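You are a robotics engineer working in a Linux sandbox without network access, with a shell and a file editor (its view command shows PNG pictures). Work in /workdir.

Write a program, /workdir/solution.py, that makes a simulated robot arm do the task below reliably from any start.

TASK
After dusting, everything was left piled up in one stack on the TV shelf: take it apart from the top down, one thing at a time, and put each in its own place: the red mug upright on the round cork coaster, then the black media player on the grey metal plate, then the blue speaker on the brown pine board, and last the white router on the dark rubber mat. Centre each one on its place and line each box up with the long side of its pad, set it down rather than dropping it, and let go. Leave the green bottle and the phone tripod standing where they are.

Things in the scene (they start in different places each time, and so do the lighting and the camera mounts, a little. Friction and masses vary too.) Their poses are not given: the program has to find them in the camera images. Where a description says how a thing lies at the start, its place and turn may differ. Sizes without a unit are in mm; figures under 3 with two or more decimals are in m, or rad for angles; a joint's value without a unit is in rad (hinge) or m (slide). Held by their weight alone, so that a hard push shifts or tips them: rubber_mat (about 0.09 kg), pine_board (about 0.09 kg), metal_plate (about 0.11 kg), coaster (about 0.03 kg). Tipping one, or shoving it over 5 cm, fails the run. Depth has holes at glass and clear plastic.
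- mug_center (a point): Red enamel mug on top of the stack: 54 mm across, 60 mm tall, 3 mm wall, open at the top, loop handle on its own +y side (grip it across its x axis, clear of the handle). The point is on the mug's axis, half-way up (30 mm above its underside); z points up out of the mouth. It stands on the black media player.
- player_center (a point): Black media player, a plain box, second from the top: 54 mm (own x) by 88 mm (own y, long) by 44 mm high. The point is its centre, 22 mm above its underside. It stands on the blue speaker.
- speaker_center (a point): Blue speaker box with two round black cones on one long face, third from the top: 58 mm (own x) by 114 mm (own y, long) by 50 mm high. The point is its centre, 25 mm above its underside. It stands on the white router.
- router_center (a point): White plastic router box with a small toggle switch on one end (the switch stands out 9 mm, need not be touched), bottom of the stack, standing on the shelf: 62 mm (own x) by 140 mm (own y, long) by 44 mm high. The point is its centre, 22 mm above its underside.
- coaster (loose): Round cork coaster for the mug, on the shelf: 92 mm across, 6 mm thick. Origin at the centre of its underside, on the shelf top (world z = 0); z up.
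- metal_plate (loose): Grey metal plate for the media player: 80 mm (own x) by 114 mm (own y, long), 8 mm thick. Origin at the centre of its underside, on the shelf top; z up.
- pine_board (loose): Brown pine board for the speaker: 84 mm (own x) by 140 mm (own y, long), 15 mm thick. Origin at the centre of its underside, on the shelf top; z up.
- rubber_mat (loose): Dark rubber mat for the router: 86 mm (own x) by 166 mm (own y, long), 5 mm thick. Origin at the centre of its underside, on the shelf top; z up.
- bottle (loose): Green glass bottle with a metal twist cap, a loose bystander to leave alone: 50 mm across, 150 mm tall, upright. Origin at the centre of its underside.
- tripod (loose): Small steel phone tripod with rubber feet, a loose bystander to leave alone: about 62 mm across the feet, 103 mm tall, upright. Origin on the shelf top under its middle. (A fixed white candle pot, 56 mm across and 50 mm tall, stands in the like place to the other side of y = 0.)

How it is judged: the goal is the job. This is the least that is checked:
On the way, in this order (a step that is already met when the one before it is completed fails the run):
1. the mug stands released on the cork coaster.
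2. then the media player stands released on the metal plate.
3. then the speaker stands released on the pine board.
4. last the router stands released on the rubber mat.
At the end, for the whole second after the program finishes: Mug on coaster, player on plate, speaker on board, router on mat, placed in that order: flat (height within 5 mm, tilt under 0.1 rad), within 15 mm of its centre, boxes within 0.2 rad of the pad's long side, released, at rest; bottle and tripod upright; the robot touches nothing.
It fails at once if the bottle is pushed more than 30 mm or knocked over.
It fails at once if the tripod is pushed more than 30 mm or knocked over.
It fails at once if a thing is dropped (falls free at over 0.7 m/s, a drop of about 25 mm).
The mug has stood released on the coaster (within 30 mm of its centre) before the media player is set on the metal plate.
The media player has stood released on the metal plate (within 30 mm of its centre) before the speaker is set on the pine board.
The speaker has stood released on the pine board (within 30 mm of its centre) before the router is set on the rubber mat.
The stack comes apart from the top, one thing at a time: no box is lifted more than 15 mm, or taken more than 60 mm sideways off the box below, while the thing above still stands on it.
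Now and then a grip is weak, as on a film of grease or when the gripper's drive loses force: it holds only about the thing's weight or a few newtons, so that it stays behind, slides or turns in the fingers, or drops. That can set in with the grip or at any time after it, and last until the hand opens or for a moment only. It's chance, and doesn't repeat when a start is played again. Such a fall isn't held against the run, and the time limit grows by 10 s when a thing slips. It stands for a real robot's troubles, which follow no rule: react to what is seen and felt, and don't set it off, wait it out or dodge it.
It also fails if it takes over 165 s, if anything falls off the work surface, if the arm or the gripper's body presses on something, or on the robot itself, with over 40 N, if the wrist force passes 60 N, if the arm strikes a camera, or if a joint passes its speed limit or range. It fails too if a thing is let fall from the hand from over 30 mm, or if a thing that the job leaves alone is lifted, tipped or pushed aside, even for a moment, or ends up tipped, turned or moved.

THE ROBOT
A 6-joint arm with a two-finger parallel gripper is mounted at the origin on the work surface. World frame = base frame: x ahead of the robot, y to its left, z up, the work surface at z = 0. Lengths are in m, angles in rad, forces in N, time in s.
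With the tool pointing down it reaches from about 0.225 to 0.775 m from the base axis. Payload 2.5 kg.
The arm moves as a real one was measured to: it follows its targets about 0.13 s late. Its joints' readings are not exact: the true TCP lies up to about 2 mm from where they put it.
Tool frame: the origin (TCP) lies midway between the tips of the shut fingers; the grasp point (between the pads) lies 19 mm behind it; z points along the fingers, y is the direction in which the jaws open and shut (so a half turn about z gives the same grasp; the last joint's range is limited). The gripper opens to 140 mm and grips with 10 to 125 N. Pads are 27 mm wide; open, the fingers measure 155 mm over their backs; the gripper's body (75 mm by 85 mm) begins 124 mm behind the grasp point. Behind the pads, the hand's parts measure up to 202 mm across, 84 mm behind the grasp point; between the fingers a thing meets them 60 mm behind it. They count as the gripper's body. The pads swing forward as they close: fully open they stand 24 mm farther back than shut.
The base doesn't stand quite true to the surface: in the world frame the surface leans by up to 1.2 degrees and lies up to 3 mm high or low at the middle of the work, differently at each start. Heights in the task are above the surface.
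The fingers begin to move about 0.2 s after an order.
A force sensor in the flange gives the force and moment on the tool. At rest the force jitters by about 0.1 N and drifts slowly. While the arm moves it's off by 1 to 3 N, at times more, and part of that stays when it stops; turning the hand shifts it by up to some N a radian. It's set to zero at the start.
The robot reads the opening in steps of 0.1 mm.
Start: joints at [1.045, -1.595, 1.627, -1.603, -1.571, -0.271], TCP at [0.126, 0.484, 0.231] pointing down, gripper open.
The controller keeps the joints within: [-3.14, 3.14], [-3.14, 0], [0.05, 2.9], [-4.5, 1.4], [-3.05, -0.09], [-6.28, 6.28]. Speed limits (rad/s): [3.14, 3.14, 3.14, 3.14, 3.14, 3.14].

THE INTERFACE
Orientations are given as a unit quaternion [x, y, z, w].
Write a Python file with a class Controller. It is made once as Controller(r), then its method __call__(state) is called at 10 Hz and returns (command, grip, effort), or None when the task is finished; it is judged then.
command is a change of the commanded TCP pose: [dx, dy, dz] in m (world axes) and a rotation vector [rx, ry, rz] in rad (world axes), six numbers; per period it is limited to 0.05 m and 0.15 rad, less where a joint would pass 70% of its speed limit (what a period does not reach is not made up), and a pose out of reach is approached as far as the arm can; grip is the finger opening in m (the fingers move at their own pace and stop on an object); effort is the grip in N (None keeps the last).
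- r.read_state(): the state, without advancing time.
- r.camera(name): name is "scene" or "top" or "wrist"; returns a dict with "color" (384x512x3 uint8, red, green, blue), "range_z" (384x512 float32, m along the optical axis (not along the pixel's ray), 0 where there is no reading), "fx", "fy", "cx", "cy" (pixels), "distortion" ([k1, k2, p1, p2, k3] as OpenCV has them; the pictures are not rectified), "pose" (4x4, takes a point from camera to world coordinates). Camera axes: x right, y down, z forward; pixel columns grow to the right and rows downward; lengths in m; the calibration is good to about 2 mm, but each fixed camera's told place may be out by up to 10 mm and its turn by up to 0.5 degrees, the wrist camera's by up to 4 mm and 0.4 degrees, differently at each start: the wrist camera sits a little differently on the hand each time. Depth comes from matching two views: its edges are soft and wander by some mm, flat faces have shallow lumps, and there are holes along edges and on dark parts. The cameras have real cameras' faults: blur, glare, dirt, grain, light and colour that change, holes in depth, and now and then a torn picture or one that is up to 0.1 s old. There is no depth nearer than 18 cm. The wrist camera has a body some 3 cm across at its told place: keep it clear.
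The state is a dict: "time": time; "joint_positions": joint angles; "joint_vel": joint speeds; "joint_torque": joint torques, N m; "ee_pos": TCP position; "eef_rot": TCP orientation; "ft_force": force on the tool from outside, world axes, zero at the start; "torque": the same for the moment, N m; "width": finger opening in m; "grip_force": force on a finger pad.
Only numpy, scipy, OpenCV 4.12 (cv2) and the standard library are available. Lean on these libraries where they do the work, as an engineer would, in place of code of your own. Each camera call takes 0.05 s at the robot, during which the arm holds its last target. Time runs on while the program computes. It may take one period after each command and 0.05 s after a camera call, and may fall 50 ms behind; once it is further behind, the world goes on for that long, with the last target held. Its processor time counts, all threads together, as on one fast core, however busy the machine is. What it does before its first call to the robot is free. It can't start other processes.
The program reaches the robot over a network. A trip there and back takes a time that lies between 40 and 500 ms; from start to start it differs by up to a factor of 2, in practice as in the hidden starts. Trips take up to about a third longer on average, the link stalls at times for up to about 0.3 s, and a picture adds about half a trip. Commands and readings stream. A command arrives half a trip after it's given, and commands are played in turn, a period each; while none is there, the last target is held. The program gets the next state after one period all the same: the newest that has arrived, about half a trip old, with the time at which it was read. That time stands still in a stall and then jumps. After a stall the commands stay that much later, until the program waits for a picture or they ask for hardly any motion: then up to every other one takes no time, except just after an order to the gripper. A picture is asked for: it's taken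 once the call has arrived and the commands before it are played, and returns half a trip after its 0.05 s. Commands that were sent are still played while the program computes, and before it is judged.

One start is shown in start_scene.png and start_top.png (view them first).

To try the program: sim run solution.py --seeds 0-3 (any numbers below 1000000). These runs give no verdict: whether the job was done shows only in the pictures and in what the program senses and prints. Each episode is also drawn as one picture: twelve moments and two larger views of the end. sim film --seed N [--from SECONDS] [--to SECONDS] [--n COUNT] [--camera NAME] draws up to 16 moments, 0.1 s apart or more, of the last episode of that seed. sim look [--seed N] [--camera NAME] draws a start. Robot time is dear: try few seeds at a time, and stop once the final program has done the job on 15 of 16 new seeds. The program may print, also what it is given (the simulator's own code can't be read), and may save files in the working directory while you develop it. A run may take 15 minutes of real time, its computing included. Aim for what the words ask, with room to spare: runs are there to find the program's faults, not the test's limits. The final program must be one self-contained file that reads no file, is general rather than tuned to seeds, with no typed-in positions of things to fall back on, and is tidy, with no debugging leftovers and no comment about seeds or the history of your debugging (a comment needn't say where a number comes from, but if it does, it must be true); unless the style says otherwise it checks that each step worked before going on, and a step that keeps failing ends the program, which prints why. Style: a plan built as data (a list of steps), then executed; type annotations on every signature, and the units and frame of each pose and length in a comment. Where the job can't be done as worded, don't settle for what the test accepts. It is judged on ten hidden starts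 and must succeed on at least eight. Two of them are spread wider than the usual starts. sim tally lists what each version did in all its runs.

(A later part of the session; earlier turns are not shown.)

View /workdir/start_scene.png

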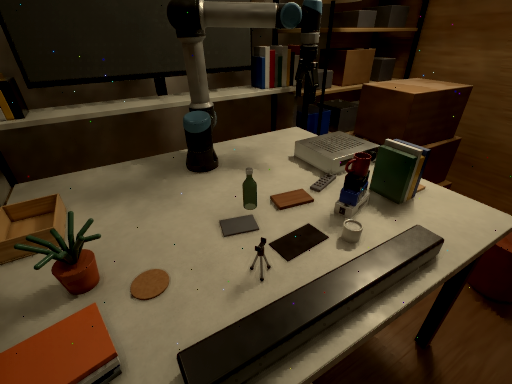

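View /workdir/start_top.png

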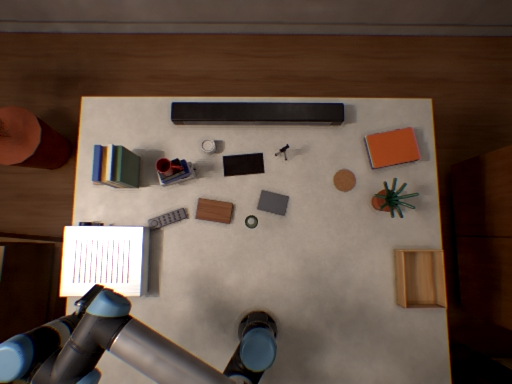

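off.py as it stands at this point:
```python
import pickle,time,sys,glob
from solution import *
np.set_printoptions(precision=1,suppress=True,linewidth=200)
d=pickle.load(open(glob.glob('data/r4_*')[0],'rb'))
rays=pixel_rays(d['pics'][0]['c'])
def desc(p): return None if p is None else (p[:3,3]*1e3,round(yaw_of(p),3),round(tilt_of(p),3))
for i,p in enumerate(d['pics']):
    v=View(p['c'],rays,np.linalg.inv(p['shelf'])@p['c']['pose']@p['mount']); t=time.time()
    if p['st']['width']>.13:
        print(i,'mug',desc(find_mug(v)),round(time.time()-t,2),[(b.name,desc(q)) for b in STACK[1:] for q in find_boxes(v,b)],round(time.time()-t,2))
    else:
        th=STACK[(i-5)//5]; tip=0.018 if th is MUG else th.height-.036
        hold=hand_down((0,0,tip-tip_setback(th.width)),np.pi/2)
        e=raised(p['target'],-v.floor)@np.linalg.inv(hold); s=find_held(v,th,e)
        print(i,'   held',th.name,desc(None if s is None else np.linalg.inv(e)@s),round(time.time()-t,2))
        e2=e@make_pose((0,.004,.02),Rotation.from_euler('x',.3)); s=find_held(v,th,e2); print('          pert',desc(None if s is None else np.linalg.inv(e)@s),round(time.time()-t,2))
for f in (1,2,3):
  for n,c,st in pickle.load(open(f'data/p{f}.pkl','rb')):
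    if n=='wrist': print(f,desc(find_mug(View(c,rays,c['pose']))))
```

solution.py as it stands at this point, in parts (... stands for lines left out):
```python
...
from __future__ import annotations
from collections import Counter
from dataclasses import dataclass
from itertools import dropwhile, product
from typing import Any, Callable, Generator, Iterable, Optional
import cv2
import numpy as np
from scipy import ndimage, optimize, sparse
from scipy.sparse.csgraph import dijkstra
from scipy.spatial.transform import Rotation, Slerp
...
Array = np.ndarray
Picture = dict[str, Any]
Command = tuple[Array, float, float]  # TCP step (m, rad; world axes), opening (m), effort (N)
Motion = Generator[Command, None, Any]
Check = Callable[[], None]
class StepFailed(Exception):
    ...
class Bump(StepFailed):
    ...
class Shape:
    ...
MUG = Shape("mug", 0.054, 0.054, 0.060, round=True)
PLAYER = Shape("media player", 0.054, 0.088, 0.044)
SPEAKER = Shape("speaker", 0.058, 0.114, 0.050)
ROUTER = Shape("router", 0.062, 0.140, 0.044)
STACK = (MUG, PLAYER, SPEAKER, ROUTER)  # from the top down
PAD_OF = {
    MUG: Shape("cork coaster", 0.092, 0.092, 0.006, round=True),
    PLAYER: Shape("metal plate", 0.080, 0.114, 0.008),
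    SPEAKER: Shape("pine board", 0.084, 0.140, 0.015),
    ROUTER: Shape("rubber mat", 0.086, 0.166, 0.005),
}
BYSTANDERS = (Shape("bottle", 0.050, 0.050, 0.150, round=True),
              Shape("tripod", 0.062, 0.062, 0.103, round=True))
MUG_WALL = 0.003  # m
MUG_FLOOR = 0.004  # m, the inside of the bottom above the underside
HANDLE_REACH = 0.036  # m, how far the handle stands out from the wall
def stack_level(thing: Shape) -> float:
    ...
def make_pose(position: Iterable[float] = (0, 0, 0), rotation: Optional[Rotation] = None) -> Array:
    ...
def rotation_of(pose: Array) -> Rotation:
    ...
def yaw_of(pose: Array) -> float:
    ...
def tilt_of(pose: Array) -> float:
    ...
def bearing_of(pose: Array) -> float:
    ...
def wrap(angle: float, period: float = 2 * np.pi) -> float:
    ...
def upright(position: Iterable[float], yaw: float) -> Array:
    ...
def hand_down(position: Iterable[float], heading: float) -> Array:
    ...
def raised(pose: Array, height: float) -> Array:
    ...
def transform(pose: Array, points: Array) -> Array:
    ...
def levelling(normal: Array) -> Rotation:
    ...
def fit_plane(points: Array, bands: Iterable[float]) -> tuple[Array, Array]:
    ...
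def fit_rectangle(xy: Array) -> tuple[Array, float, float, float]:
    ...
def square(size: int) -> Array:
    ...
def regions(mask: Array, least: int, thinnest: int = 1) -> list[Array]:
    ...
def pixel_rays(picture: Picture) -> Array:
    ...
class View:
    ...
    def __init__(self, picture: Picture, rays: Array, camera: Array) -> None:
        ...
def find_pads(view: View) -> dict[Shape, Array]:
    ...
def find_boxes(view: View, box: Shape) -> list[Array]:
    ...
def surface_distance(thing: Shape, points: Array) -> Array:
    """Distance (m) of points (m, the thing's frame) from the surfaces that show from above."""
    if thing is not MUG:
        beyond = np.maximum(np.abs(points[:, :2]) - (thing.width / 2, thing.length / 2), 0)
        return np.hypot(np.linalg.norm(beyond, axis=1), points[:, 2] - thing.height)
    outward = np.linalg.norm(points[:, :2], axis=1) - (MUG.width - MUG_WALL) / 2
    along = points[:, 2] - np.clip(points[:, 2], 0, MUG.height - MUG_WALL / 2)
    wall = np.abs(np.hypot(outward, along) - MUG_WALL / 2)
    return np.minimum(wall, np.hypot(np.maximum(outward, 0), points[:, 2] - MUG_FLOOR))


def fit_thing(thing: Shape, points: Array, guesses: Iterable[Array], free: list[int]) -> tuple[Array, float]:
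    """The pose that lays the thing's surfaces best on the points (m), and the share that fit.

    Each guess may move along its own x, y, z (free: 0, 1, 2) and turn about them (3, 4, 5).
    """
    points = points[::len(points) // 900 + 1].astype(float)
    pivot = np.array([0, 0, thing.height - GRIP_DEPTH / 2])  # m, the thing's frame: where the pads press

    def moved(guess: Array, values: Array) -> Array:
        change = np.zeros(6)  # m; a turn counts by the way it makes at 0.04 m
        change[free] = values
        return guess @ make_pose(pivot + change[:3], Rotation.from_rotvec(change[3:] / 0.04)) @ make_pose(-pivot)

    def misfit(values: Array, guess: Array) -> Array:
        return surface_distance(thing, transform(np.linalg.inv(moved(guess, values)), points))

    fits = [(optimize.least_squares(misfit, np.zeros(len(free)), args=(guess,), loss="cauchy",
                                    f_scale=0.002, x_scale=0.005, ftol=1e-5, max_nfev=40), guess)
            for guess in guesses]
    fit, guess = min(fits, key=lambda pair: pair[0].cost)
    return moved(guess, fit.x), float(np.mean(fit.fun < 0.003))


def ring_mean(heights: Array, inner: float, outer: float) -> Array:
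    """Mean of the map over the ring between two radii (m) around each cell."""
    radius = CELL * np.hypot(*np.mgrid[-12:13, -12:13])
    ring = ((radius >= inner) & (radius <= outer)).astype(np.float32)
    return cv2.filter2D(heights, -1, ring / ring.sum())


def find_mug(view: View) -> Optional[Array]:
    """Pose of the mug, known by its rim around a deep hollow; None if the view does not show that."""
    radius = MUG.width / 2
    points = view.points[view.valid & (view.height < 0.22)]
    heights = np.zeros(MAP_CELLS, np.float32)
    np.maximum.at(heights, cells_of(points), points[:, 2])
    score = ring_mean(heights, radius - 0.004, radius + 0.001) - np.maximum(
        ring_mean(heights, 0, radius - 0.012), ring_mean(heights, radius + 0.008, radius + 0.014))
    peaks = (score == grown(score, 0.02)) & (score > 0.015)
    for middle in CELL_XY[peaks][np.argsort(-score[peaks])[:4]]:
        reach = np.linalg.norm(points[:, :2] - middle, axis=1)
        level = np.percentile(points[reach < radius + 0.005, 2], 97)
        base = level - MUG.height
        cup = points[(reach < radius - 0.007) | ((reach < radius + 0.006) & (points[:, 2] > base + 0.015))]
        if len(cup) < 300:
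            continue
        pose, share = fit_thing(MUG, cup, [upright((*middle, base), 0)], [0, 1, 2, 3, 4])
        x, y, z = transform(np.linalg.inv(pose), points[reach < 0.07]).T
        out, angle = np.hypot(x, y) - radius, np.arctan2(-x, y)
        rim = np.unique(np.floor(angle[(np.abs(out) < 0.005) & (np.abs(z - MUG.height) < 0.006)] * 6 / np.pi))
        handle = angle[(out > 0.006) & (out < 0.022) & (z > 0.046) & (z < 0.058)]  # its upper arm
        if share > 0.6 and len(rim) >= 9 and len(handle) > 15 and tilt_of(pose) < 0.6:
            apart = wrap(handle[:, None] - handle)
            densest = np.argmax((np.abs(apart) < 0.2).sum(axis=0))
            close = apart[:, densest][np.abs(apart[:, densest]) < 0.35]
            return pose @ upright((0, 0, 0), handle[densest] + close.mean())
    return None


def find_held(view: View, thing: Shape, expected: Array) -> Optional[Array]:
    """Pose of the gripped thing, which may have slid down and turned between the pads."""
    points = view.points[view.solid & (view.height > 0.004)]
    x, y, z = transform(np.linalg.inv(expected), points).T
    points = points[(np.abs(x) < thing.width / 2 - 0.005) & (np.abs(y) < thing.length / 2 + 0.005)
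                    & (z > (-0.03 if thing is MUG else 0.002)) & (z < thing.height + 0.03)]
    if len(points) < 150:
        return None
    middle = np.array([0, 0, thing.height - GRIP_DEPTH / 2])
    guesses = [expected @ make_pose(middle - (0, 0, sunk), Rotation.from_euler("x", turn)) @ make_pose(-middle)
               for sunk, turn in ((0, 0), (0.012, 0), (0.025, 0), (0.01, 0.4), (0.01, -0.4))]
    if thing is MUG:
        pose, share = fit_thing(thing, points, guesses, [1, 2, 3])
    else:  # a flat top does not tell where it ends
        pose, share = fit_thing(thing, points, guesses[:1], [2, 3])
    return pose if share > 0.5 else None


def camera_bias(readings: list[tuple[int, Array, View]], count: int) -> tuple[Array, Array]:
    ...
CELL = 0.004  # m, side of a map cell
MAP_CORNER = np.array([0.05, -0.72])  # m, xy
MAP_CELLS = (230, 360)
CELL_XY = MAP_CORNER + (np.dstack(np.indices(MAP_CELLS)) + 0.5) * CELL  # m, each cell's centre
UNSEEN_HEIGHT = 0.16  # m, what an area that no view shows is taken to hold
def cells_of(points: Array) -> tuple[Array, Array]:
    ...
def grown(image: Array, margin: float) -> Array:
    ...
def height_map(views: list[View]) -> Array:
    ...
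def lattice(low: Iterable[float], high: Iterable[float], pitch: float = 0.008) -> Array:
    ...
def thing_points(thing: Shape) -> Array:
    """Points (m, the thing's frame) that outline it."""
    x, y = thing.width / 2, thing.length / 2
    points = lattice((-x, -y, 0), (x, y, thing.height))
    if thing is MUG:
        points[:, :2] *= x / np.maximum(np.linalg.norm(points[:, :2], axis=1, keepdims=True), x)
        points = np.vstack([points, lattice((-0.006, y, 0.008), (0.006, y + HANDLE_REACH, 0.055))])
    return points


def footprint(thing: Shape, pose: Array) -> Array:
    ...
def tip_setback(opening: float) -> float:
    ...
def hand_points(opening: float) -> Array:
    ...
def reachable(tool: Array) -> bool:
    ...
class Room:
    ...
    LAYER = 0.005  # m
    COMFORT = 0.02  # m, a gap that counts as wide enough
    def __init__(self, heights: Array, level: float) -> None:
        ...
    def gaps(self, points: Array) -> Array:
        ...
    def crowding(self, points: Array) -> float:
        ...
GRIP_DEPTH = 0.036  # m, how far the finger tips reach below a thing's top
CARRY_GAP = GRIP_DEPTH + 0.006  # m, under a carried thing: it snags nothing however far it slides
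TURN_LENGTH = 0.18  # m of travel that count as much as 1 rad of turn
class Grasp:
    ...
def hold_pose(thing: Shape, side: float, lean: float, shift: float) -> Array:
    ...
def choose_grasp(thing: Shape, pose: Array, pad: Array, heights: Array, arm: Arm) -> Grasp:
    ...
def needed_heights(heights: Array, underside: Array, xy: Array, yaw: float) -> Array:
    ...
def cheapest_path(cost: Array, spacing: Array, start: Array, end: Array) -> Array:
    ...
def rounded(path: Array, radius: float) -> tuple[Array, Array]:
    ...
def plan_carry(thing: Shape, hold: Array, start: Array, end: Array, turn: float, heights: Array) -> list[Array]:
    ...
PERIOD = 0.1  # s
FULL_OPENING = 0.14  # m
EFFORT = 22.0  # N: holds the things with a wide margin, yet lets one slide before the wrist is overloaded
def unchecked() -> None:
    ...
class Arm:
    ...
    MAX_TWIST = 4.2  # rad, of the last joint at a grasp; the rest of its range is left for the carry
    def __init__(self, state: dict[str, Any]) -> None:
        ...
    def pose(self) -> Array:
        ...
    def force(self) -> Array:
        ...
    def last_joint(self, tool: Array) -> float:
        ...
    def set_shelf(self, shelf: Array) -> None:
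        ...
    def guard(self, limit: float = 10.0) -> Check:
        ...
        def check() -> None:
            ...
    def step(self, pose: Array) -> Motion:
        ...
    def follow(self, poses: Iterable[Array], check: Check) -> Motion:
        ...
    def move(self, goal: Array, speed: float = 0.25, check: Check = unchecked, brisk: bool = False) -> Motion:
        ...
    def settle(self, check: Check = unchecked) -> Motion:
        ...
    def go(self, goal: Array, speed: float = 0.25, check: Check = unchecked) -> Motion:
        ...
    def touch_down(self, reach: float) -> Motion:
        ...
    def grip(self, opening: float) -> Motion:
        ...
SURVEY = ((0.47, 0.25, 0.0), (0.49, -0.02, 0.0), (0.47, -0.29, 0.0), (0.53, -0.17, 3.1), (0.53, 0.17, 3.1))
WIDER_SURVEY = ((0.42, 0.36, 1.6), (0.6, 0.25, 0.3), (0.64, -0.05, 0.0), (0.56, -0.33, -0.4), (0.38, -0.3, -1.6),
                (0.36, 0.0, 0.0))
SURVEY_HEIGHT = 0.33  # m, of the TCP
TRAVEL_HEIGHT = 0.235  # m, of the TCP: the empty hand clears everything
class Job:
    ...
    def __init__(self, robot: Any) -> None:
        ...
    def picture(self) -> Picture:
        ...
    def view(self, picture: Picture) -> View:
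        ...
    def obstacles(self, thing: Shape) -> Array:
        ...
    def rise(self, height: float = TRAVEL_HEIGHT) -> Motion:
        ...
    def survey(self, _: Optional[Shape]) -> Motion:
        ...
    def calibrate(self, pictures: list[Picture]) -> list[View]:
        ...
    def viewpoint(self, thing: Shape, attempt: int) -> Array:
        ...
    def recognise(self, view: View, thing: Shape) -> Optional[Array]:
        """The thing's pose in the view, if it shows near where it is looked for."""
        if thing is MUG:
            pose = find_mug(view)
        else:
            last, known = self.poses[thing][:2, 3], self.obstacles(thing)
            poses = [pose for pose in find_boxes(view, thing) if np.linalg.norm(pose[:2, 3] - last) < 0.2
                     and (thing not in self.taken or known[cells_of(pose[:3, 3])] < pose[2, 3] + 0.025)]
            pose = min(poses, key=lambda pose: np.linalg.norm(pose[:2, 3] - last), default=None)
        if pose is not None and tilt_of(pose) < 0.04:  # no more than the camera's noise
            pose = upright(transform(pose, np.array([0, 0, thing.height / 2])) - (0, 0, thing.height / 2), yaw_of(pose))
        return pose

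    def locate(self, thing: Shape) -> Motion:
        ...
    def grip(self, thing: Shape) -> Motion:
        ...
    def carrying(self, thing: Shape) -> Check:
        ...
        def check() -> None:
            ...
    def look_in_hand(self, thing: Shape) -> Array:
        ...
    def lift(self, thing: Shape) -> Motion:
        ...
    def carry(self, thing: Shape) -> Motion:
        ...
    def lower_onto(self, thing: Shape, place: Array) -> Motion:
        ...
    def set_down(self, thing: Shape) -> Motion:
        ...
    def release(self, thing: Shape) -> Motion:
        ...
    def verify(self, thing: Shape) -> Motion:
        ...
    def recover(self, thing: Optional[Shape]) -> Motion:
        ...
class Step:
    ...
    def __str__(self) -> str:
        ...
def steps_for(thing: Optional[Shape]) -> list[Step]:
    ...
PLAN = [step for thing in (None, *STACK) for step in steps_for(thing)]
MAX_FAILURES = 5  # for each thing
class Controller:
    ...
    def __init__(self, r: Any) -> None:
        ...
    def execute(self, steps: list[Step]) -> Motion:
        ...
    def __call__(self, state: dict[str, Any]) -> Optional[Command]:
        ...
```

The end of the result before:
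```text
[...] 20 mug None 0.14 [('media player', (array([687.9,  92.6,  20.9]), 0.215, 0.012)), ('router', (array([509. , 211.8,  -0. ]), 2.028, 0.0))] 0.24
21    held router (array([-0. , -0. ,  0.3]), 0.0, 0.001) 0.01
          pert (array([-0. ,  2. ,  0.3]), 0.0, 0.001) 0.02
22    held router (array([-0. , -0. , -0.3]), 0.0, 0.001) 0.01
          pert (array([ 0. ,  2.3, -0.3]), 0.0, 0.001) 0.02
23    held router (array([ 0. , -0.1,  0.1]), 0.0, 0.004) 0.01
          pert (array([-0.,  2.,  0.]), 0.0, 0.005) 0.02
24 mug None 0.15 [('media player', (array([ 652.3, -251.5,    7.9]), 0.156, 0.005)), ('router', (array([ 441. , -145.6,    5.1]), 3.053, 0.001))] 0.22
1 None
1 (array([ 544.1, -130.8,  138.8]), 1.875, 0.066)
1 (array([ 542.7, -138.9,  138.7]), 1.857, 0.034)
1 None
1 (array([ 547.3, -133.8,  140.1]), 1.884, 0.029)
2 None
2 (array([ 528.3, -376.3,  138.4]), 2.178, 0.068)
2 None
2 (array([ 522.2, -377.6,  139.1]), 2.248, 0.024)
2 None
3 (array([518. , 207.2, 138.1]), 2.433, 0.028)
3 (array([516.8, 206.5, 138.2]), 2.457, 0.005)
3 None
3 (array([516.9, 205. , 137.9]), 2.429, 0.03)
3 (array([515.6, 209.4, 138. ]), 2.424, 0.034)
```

```bash
cd /workdir; python3 - <<'E'
s=open('solution.py').read()
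s=s.replace('''    wall = np.abs(np.hypot(outward, along) - MUG_WALL / 2)
    return np.minimum(wall, np.hypot(np.maximum(outward, 0), points[:, 2] - MUG_FLOOR))''','''    return np.minimum(np.hypot(outward, along), np.hypot(np.maximum(outward, 0), points[:, 2] - MUG_FLOOR))''')
s=s.replace('''    if thing is MUG:
        pose, share = fit_thing(thing, points, guesses, [1, 2, 3])
    else:  # a flat top does not tell where it ends
        pose, share = fit_thing(thing, points, guesses[:1], [2, 3])
''','''    free = [1, 2, 3] if thing is MUG else [2, 3]  # a box's half-hidden top does not tell where it ends
    pose, share = fit_thing(thing, points, guesses, free)
''')
s=s.replace('''        if share > 0.6 and len(rim)''','''        print("DBG", middle, score[cells_of(middle)], level, pose[:3,3], share, len(rim), len(handle), tilt_of(pose))
        if share > 0.6 and len(rim)''')
open('solution.py','w').write(s)
E
sed -i 's/precision=1/precision=3/' off.py; python3 off.py | cut -c1-170
```

```text
DBG [0.672 0.538] 0.053856753 0.20125836 [0.686 0.523 0.154] 0.6131953428201811 4 293 0.5343449039358322
DBG [0.676 0.578] 0.053498052 0.19098698 [0.674 0.572 0.16 ] 0.6961852861035422 0 0 0.3948885251334834
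DBG [0.584 0.546] 0.048416384 0.20053118 [0.606 0.529 0.176] 0.4521604938271605 0 11 0.8160953201986825
DBG [0.468 0.342] 0.048097372 0.018875089 [ 0.473  0.344 -0.004] 0.5412311265969802 0 0 0.009961494320950864
0 mug None 0.16 [] 0.32
DBG [0.516 0.206] 0.13025653 0.19760685 [0.516 0.204 0.14 ] 0.9599499374217773 12 75 0.019294500120382474
1 mug (array([516.168, 204.311, 140.345]), 2.427, 0.019) 0.05 [('media player', (array([ 508.154, -484.013,   30.775]), 1.774, 0.015))] 0.11
DBG [ 0.496 -0.566] 0.07210706 0.17087531 [ 0.501 -0.553  0.119] 0.6634241245136187 1 0 0.4636960028414694
DBG [ 0.536 -0.554] 0.06268634 0.17071109 [ 0.534 -0.541  0.118] 0.7361376673040153 2 2 0.7468957552018746
DBG [ 0.536 -0.454] 0.062489353 0.16740943 [ 0.545 -0.479  0.099] 0.23781212841854935 4 6 0.6785141831820992
DBG [ 0.5   -0.446] 0.05670982 0.15143244 [ 0.502 -0.473  0.103] 0.3560606060606061 2 0 0.9176031348891938
2 mug None 0.15 [] 0.19
DBG [ 0.564 -0.518] 0.06625675 0.15271811 [ 0.541 -0.51   0.106] 0.5858433734939759 2 0 0.9011377696959635
DBG [0.512 0.206] 0.060664043 0.19486906 [0.515 0.206 0.139] 0.8507194244604317 5 76 0.016123689270454905
DBG [ 0.564 -0.478] 0.060362317 0.16781943 [ 0.55  -0.477  0.112] 0.4440251572327044 2 2 0.5185638761716884
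DBG [ 0.5   -0.442] 0.059560664 0.15146068 [ 0.487 -0.468  0.096] 0.2589073634204275 4 1 0.7262347280058759
3 mug None 0.13 [('media player', (array([857.04 , 322.672,  18.622]), 2.049, 0.021))] 0.18
DBG [0.652 0.546] 0.052579306 0.20046118 [0.652 0.537 0.186] 0.5010615711252654 0 0 0.5620701433485874
DBG [0.584 0.534] 0.048926495 0.20024556 [0.582 0.526 0.151] 0.5600578871201157 0 221 0.22507235981771737
DBG [0.588 0.578] 0.047578316 0.18974131 [0.558 0.581 0.176] 0.8997995991983968 2 5 1.5150044390406914
DBG [0.632 0.542] 0.045640595 0.20061928 [0.617 0.532 0.178] 0.5776515151515151 1 225 0.8415343974649868
4 mug None 0.13 [] 0.26
DBG [0.512 0.21 ] 0.047861457 0.19722278 [0.509 0.209 0.138] 0.9511854951185496 12 114 0.016114634760663535
5 mug (array([509.319, 208.545, 138.113]), 2.445, 0.016) 0.04 [] 0.16
6    held mug (array([0.   , 1.758, 1.644]), 0.0, 0.023) 0.07
          pert (array([0.   , 1.848, 1.645]), 0.0, 0.027) 0.14
7    held mug (array([-0.   ,  1.458,  1.222]), 0.0, 0.015) 0.05
          pert (array([0.   , 1.441, 1.365]), 0.0, 0.018) 0.11
8    held mug (array([-0.   ,  1.182,  1.347]), 0.0, 0.007) 0.05
          pert (array([0.   , 1.316, 1.453]), 0.0, 0.013) 0.11
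DBG [0.48  0.246] 0.04946906 0.13860954 [0.478 0.254 0.084] 0.3069577080491132 4 82 0.1909456696114739
DBG [0.364 0.262] 0.047999263 0.06499129 [0.364 0.263 0.006] 0.9351464435146444 12 74 0.027554836477977164
9 mug (array([363.634, 262.536,   6.325]), 2.441, 0.028) 0.06 [('media player', (array([504.574, 206.544,  93.859]), 2.043, 0.003))] 0.15
DBG [0.368 0.262] 0.048014503 0.06380497 [0.368 0.261 0.006] 0.8898678414096917 12 81 0.020039327300271623
10 mug (array([368.044, 261.006,   6.155]), 2.412, 0.02) 0.04 [('media player', (array([508.736, 206.409,  93.93 ]), 2.038, 0.003))] 0.15
11    held media player (array([0.   , 4.084, 0.154]), 0.0, 0.008) 0.03
          pert (array([-0.   ,  1.862,  0.217]), -0.0, 0.008) 0.07
12    held media player (array([ 0.   ,  3.932, -0.439]), 0.0, 0.004) 0.03
          pert (array([ 0.   ,  2.156, -0.425]), -0.0, 0.005) 0.07
13    held media player (array([ 0.   ,  3.77 , -0.365]), 0.0, 0.012) 0.04
          pert (array([ 0.   ,  2.006, -0.301]), 0.0, 0.009) 0.08
DBG [ 0.732 -0.174] 0.037795547 0.0021888802 [ 0.732 -0.174 -0.004] 0.7344262295081967 0 0 0.006040629255640342
DBG [ 0.696 -0.146] 0.0307349 0.0018953495 [ 0.696 -0.146 -0.004] 0.7392055267702936 0 0 0.004406782821043384
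DBG [ 0.652 -0.09 ] 0.026998643 0.10036972 [ 0.631 -0.082  0.032] 0.23684210526315788 3 3 0.447723716521168
DBG [ 0.544 -0.234] 0.023095082 0.0020499127 [ 0.544 -0.235 -0.004] 0.7383627608346709 0 0 0.004689801831214755
14 mug None 0.14 [('media player', (array([ 653.577, -253.06 ,    7.987]), 0.202, 0.005))] 0.2
DBG [0.408 0.25 ] 0.038958497 0.062762715 [0.399 0.251 0.001] 0.6935064935064935 3 72 0.2600558433068942
DBG [0.368 0.262] 0.031669073 0.06358435 [0.368 0.26  0.006] 0.8765571913929785 9 55 0.04089238435771287
15 mug (array([368.105, 260.108,   6.314]), 2.468, 0.041) 0.06 [('speaker', (array([510.129, 209.949,  43.954]), 2.052, 0.005))] 0.14
16    held speaker (array([-0.   ,  4.149,  0.275]), -0.0, 0.006) 0.04
          pert (array([0.   , 4.788, 0.202]), -0.0, 0.004) 0.07
17    held speaker (array([-0.   ,  3.922, -0.361]), -0.0, 0.005) 0.04
          pert (array([-0.   ,  5.221, -0.33 ]), 0.0, 0.005) 0.07
18    held speaker (array([ 0.   ,  3.836, -0.564]), -0.0, 0.005) 0.04
          pert (array([-0.   ,  5.426, -0.571]), 0.0, 0.005) 0.07
DBG [0.736 0.158] 0.041854013 0.21172361 [ 0.743  0.156 -0.004] 0.9121338912133892 0 3 0.0073555205517063195
DBG [0.776 0.154] 0.037850928 0.19080217 [ 0.77   0.158 -0.004] 0.9132231404958677 0 0 0.006761941822512695
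DBG [0.436 0.022] 0.029722257 0.15067741 [ 0.453 -0.011  0.127] 0.5738461538461539 0 0 1.827180973739246
DBG [0.584 0.122] 0.025555039 0.002165432 [ 0.584  0.122 -0.004] 0.7397034596375618 0 0 0.02489006212383009
19 mug None 0.18 [('speaker', (array([692.392,  77.155,  15.009]), 0.197, 0.007))] 0.26
DBG [0.368 0.262] 0.030708035 0.06352479 [0.368 0.261 0.006] 0.879415347137637 7 59 0.031359174389327615
DBG [0.408 0.246] 0.029394697 0.06302196 [0.399 0.248 0.   ] 0.6757105943152455 3 104 0.2572110571588052
DBG [0.396 0.198] 0.023985645 0.004236037 [ 0.396  0.198 -0.004] 0.7371695178849145 0 78 0.011532845228602432
DBG [0.428 0.23 ] 0.02327695 0.04427993 [ 0.426  0.231 -0.004] 0.707635009310987 0 346 0.038371850630761734
20 mug None 0.12 [('media player', (array([687.902,  92.628,  20.897]), 0.215, 0.012)), ('router', (array([508.974, 211.751,  -0.048]), 2.028, 0.0))] 0.22
21    held router (array([-0.   ,  4.313,  0.261]), 0.0, 0.001) 0.04
          pert (array([-0.   ,  6.844,  0.255]), 0.0, 0.001) 0.07
22    held router (array([ 0.   ,  4.085, -0.306]), 0.0, 0.001) 0.04
          pert (array([ 0.   ,  2.273, -0.314]), 0.0, 0.001) 0.07
23    held router (array([0.   , 4.138, 0.045]), 0.0, 0.004) 0.04
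          pert (array([-0.   ,  2.014,  0.02 ]), 0.0, 0.005) 0.07
DBG [0.112 0.138] 0.052881397 0.18184906 [0.105 0.116 0.139] 0.8146964856230032 3 0 1.0046911876115896
DBG [0.088 0.098] 0.040102277 0.15180184 [0.074 0.088 0.113] 0.495850622406639 3 97 0.6260541921225736
DBG [0.152 0.134] 0.035710614 0.1828925 [0.153 0.107 0.145] 0.6686159844054581 2 0 0.7069668659500116
DBG [0.132 0.098] 0.029242743 0.16973642 [0.13  0.08  0.124] 0.6790923824959482 3 72 0.730961001887118
24 mug None 0.14 [('media player', (array([ 652.303, -251.511,    7.938]), 0.156, 0.005)), ('router', (array([ 440.999, -145.611,    5.058]), 3.053, 0.001))] 0.22
DBG [ 0.56  -0.134] 0.055892646 0.19258182 [ 0.547 -0.135  0.137] 0.8786127167630058 5 0 0.06999476001735355
DBG [0.468 0.346] 0.05474108 0.018966142 [ 0.471  0.347 -0.004] 0.6804733727810651 0 0 0.020840358337438428
DBG [0.664 0.578] 0.049664915 0.19165498 [0.669 0.568 0.146] 0.6270136307311028 0 208 0.2999556873028843
DBG [0.576 0.542] 0.04557261 0.20065497 [0.578 0.528 0.179] 0.45151515151515154 0 0 0.5963658282235639
1 None
DBG [ 0.484 -0.442] 0.05465483 0.14961782 [ 0.491 -0.464  0.1  ] 0.3591682419659735 2 1 0.7101159266933035
DBG [0.492 0.074] 0.053105958 0.0075864466 [ 0.493  0.074 -0.002] 0.6926952141057935 0 0 0.1630387857436191
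DBG [ 0.544 -0.134] 0.0476249 0.19539301 [ 0.545 -0.133  0.139] 0.9193302891933028 12 58 0.03442380699399614
1 (array([ 545.025, -132.946,  138.503]), 1.855, 0.034)
DBG [ 0.544 -0.138] 0.13490756 0.19799085 [ 0.545 -0.138  0.139] 0.958981612446959 12 81 0.03792521596943617
1 (array([ 545.231, -138.436,  139.238]), 1.882, 0.038)
DBG [ 0.492 -0.45 ] 0.059612 0.15081926 [ 0.473 -0.452  0.089] 0.1878238341968912 7 29 0.3394918587658541
DBG [ 0.552 -0.526] 0.05535139 0.15116577 [ 0.534 -0.513  0.101] 0.5701754385964912 1 3 0.7898525320115445
DBG [ 0.44  -0.506] 0.055175062 0.16789292 [ 0.453 -0.501  0.112] 0.44291091593475534 2 0 0.5407838511389786
DBG [ 0.456 -0.47 ] 0.052762832 0.16655275 [ 0.47  -0.476  0.111] 0.35382685069008785 2 2 0.6578613599484708
1 None
DBG [ 0.548 -0.134] 0.12801291 0.19771339 [ 0.55  -0.134  0.143] 0.9530120481927711 11 60 0.02751628067898018
1 (array([ 549.528, -133.874,  142.508]), 1.873, 0.028)
DBG [0.664 0.534] 0.05094585 0.20096007 [0.658 0.529 0.171] 0.656060606060606 0 0 0.2662333033602534
DBG [0.568 0.542] 0.050397754 0.20084018 [0.57  0.533 0.185] 0.5278637770897833 0 0 0.6129652441536774
DBG [0.656 0.578] 0.048809383 0.19091102 [0.661 0.573 0.151] 0.6177884615384616 0 178 0.3673549529133526
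DBG [0.568 0.586] 0.032702573 0.19150704 [0.555 0.559 0.165] 0.7866473149492017 1 240 1.538706287401894
2 None
DBG [ 0.528 -0.378] 0.113511376 0.19605684 [ 0.526 -0.378  0.14 ] 0.9465648854961832 9 59 0.005807464215748706
2 (array([ 526.412, -378.037,  140.193]), 2.2, 0.006)
DBG [ 0.48  -0.562] 0.06741869 0.1675685 [ 0.483 -0.55   0.12 ] 0.7151162790697675 0 0 0.5847223967251745
DBG [ 0.52  -0.454] 0.06655836 0.17049487 [ 0.527 -0.474  0.106] 0.3781818181818182 2 11 0.6629734714337006
DBG [ 0.544 -0.482] 0.06389798 0.1700465 [ 0.529 -0.48   0.114] 0.3798140770252324 2 0 0.5960262096986493
DBG [ 0.444 -0.462] 0.061949633 0.16863656 [ 0.457 -0.469  0.115] 0.5281124497991968 2 0 0.5829727218706614
2 None
DBG [ 0.524 -0.378] 0.13168007 0.19758607 [ 0.525 -0.377  0.141] 0.9663526244952894 12 70 0.019172386617970133
2 (array([ 524.771, -377.481,  140.838]), 2.226, 0.019)
DBG [0.624 0.534] 0.05240558 0.20079523 [0.598 0.529 0.179] 0.7330595482546202 6 69 1.5442198858590674
DBG [0.656 0.534] 0.043209814 0.20094292 [0.654 0.53  0.175] 0.6430155210643016 0 0 0.25260628955104514
DBG [0.588 0.534] 0.042699344 0.2011559 [0.588 0.529 0.175] 0.5452538631346578 0 0 0.19951835863393744
DBG [0.648 0.57 ] 0.039162297 0.18947048 [0.618 0.58  0.179] 0.8959390862944162 1 0 1.575755425941274
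2 None
DBG [0.676 0.538] 0.06419991 0.2012813 [0.683 0.524 0.156] 0.6 2 460 0.44752132681335766
DBG [0.584 0.542] 0.05888962 0.20109911 [0.572 0.519 0.161] 0.5181818181818182 4 283 0.663260369657993
DBG [0.516 0.206] 0.0517931 0.19645946 [0.519 0.208 0.138] 0.9001663893510815 11 71 0.03781936858559522
3 (array([519.477, 208.233, 138.277]), 2.42, 0.038)
DBG [0.516 0.206] 0.12643391 0.19760926 [0.517 0.204 0.14 ] 0.9646910466582598 12 85 0.013086386081529532
3 (array([517.41 , 204.4  , 139.891]), 2.43, 0.013)
DBG [ 0.5   -0.558] 0.07433313 0.1690879 [ 0.502 -0.547  0.115] 0.7272727272727273 3 2 0.5501076836468731
DBG [ 0.536 -0.45 ] 0.06840281 0.1679044 [ 0.544 -0.478  0.1  ] 0.25802310654685495 4 1 0.6713859159083069
DBG [ 0.54  -0.558] 0.06496273 0.16967385 [ 0.537 -0.548  0.124] 0.7031578947368421 0 0 0.5741890468995766
DBG [ 0.564 -0.482] 0.05976539 0.16828263 [ 0.549 -0.482  0.114] 0.39504563233376794 2 0 0.6260520766139978
3 None
DBG [0.516 0.206] 0.12619978 0.1956067 [0.515 0.206 0.151] 0.9022556390977443 0 0 0.025253296851738275
DBG [ 0.564 -0.518] 0.07317945 0.15261808 [ 0.544 -0.501  0.099] 0.5084507042253521 4 4 0.7497505690731697
DBG [ 0.56  -0.482] 0.06589485 0.16768034 [ 0.549 -0.479  0.112] 0.43015521064301554 2 2 0.5672799416740872
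DBG [ 0.464 -0.462] 0.056673765 0.16818734 [ 0.477 -0.467  0.114] 0.37740384615384615 2 7 0.6625534030462742
3 None
DBG [0.644 0.534] 0.058318123 0.20096222 [0.672 0.534 0.183] 0.733201581027668 4 86 1.6606243700783447
DBG [0.588 0.534] 0.05064229 0.20091623 [0.58  0.524 0.153] 0.5386178861788617 0 148 0.34477177714471907
DBG [0.676 0.538] 0.048615873 0.2008118 [0.676 0.53  0.171] 0.6785260482846251 0 0 0.37004332872853735
DBG [0.516 0.206] 0.046577528 0.19611898 [0.514 0.208 0.138] 0.8940170940170941 12 80 0.025491340086829493
3 (array([514.116, 207.772, 138.095]), 2.44, 0.025)
```

```bash
cd /workdir; python3 - <<'E'
import re
s=open('solution.py').read()
def cut(a,b,new):
    global s
    i=s.index(a); j=s.index(b,i); s=s[:i]+new+s[j:]
s=re.sub(r' +print\("DBG".*\n','',s)
s=s.replace('''    return np.minimum(np.hypot(outward, along), np.hypot''','''    wall = np.maximum(np.hypot(outward, along) - MUG_WALL / 3, 0)
    return np.minimum(wall, np.hypot''')
cut('def fit_thing(','def find_mug','''def fit_thing(thing: Shape, points: Array, guess: Array, free: list[int],
              starts: Iterable[tuple[float, float]] = ((0.0, 0.0),)) -> tuple[Array, float]:
    """The pose that lays the thing's surfaces best on the points (m), and the share of them that fit.

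    The guess may move along its own x, y, z (free: 0, 1, 2) and turn about them (3, 4, 5).
    Each start is a shift (m) along its z and a turn (rad) about its x from which to search.
    """
    points = points[::len(points) // 900 + 1].astype(float)
    pivot = np.array([0, 0, thing.height - GRIP_DEPTH / 2])  # m, the thing's frame: where the pads press
    scale = np.array([0.005, 0.005, 0.005, 0.1, 0.1, 0.1])  # m and rad

    def moved(values: Array) -> Array:
        change = np.zeros(6)
        change[free] = values
        return guess @ make_pose(pivot + change[:3], Rotation.from_rotvec(change[3:])) @ make_pose(-pivot)

    def misfit(values: Array) -> Array:
        return surface_distance(thing, transform(np.linalg.inv(moved(values)), points))

    fits = [optimize.least_squares(misfit, np.array([0, 0, shift, turn, 0, 0])[free], loss="cauchy",
                                   f_scale=0.002, x_scale=scale[free], ftol=1e-5, max_nfev=40)
            for shift, turn in starts]
    best = min(fits, key=lambda fit: fit.cost)
    return moved(best.x), float(np.mean(best.fun < 0.003))


def ring_level(heights: Array, inner: float, outer: float, percentile: float) -> Array:
    """A percentile of the map over the ring between two radii (m) around each cell."""
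    radius = CELL * np.hypot(*np.mgrid[-10:11, -10:11])
    return ndimage.percentile_filter(heights, percentile, footprint=(radius >= inner) & (radius <= outer))


''')
cut('    score = ring_mean','    for middle in CELL_XY','''    rim = ring_level(cv2.dilate(heights, square(3)), radius - 0.003, radius, 15)
    score = rim - np.maximum(ring_level(heights, 0, 0.011, 70), ring_level(heights, 0.036, 0.038, 60))
    peaks = (score == grown(score, 0.02)) & (score > 0.025)
''')
s=s.replace("for middle in CELL_XY[peaks][np.argsort(-score[peaks])[:4]]:","for middle in CELL_XY[peaks][np.argsort(-score[peaks])[:6]]:")
s=s.replace("[upright((*middle, base), 0)], [0","upright((*middle, base), 0), [0")
s=s.replace("rim = np.unique(np.floor(angle[(np.abs(out) < 0.005) & (np.abs(z - MUG.height) < 0.006)] * 6 / np.pi))","sectors = np.unique(angle[(np.abs(out) < 0.005) & (np.abs(z - MUG.height) < 0.006)] // (np.pi / 6))").replace("len(rim) >= 9","len(sectors) >= 9")
cut('    middle = np.array([0, 0, thing.height - GRIP','    free = [1','')
s=s.replace("pose, share = fit_thing(thing, points, guesses, free)","""starts = ((0, 0), (-0.012, 0), (-0.025, 0), (-0.01, 0.4), (-0.01, -0.4))
    pose, share = fit_thing(thing, points, expected, free, starts)""")
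s=s.replace("tilt_of(pose) < 0.04:","tilt_of(pose) < 0.05:")
open('solution.py','w').write(s)
E
sed -i 's/precision=3/precision=1/' off.py; python3 off.py | cut -c1-170 | grep -v pert
```

```text
0 mug (array([517.3, 207.4, 138. ]), 2.397, 0.011) 0.13 [] 0.27
1 mug (array([515.9, 203.9, 140.4]), 2.432, 0.022) 0.1 [('media player', (array([ 508.2, -484. ,   30.8]), 1.774, 0.015))] 0.16
2 mug None 0.19 [] 0.23
3 mug None 0.21 [('media player', (array([857. , 322.7,  18.6]), 2.049, 0.021))] 0.25
4 mug (array([514.5, 207.6, 138.1]), 2.418, 0.026) 0.12 [] 0.25
5 mug (array([510.1, 208.5, 138. ]), 2.433, 0.01) 0.13 [] 0.25
6    held mug (array([0. , 2.4, 1.6]), 0.0, 0.028) 0.05
7    held mug (array([-0. ,  1.8,  1.1]), 0.0, 0.015) 0.04
8    held mug (array([0. , 1.6, 1.2]), 0.0, 0.012) 0.04
9 mug (array([364. , 263.9,   6.5]), 2.434, 0.039) 0.08 [('media player', (array([504.6, 206.5,  93.9]), 2.043, 0.003))] 0.17
10 mug (array([367.9, 260.5,   6.3]), 2.425, 0.032) 0.11 [('media player', (array([508.7, 206.4,  93.9]), 2.038, 0.003))] 0.21
11    held media player (array([-0. , -0.2,  0.2]), -0.0, 0.008) 0.03
12    held media player (array([ 0. , -0.1, -0.4]), -0.0, 0.004) 0.03
13    held media player (array([ 0. , -0.3, -0.3]), 0.0, 0.012) 0.03
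14 mug None 0.07 [('media player', (array([ 653.6, -253.1,    8. ]), 0.202, 0.005))] 0.13
15 mug None 0.07 [('speaker', (array([510.1, 209.9,  44. ]), 2.052, 0.005))] 0.15
16    held speaker (array([-0. , -0.2,  0.3]), 0.0, 0.006) 0.03
17    held speaker (array([-0. , -0.2, -0.3]), -0.0, 0.005) 0.03
18    held speaker (array([ 0. , -0.2, -0.5]), -0.0, 0.005) 0.03
19 mug None 0.07 [('speaker', (array([692.4,  77.2,  15. ]), 0.197, 0.007))] 0.15
20 mug None 0.07 [('media player', (array([687.9,  92.6,  20.9]), 0.215, 0.012)), ('router', (array([509. , 211.8,  -0. ]), 2.028, 0.0))] 0.17
21    held router (array([-0. , -0. ,  0.3]), -0.0, 0.001) 0.03
22    held router (array([-0. , -0. , -0.3]), 0.0, 0.001) 0.03
23    held router (array([ 0. , -0.1,  0.1]), 0.0, 0.004) 0.03
24 mug None 0.07 [('media player', (array([ 652.3, -251.5,    7.9]), 0.156, 0.005)), ('router', (array([ 441. , -145.6,    5.1]), 3.053, 0.001))] 0.15
1 None
1 (array([ 545.7, -132.7,  138.7]), 1.846, 0.049)
1 (array([ 544.7, -137.3,  138.5]), 1.885, 0.014)
1 (array([ 547.6, -135.4,  138.7]), 1.895, 0.039)
1 (array([ 548.9, -134.6,  140. ]), 1.879, 0.009)
2 None
2 (array([ 526.6, -377.3,  139.2]), 2.201, 0.024)
2 None
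2 (array([ 524.8, -378.5,  139.6]), 2.221, 0.009)
2 None
3 (array([518.6, 208.1, 138.2]), 2.426, 0.035)
3 (array([517. , 204.4, 141.2]), 2.427, 0.01)
3 None
3 None
3 (array([513.7, 208.1, 138.2]), 2.441, 0.042)
```

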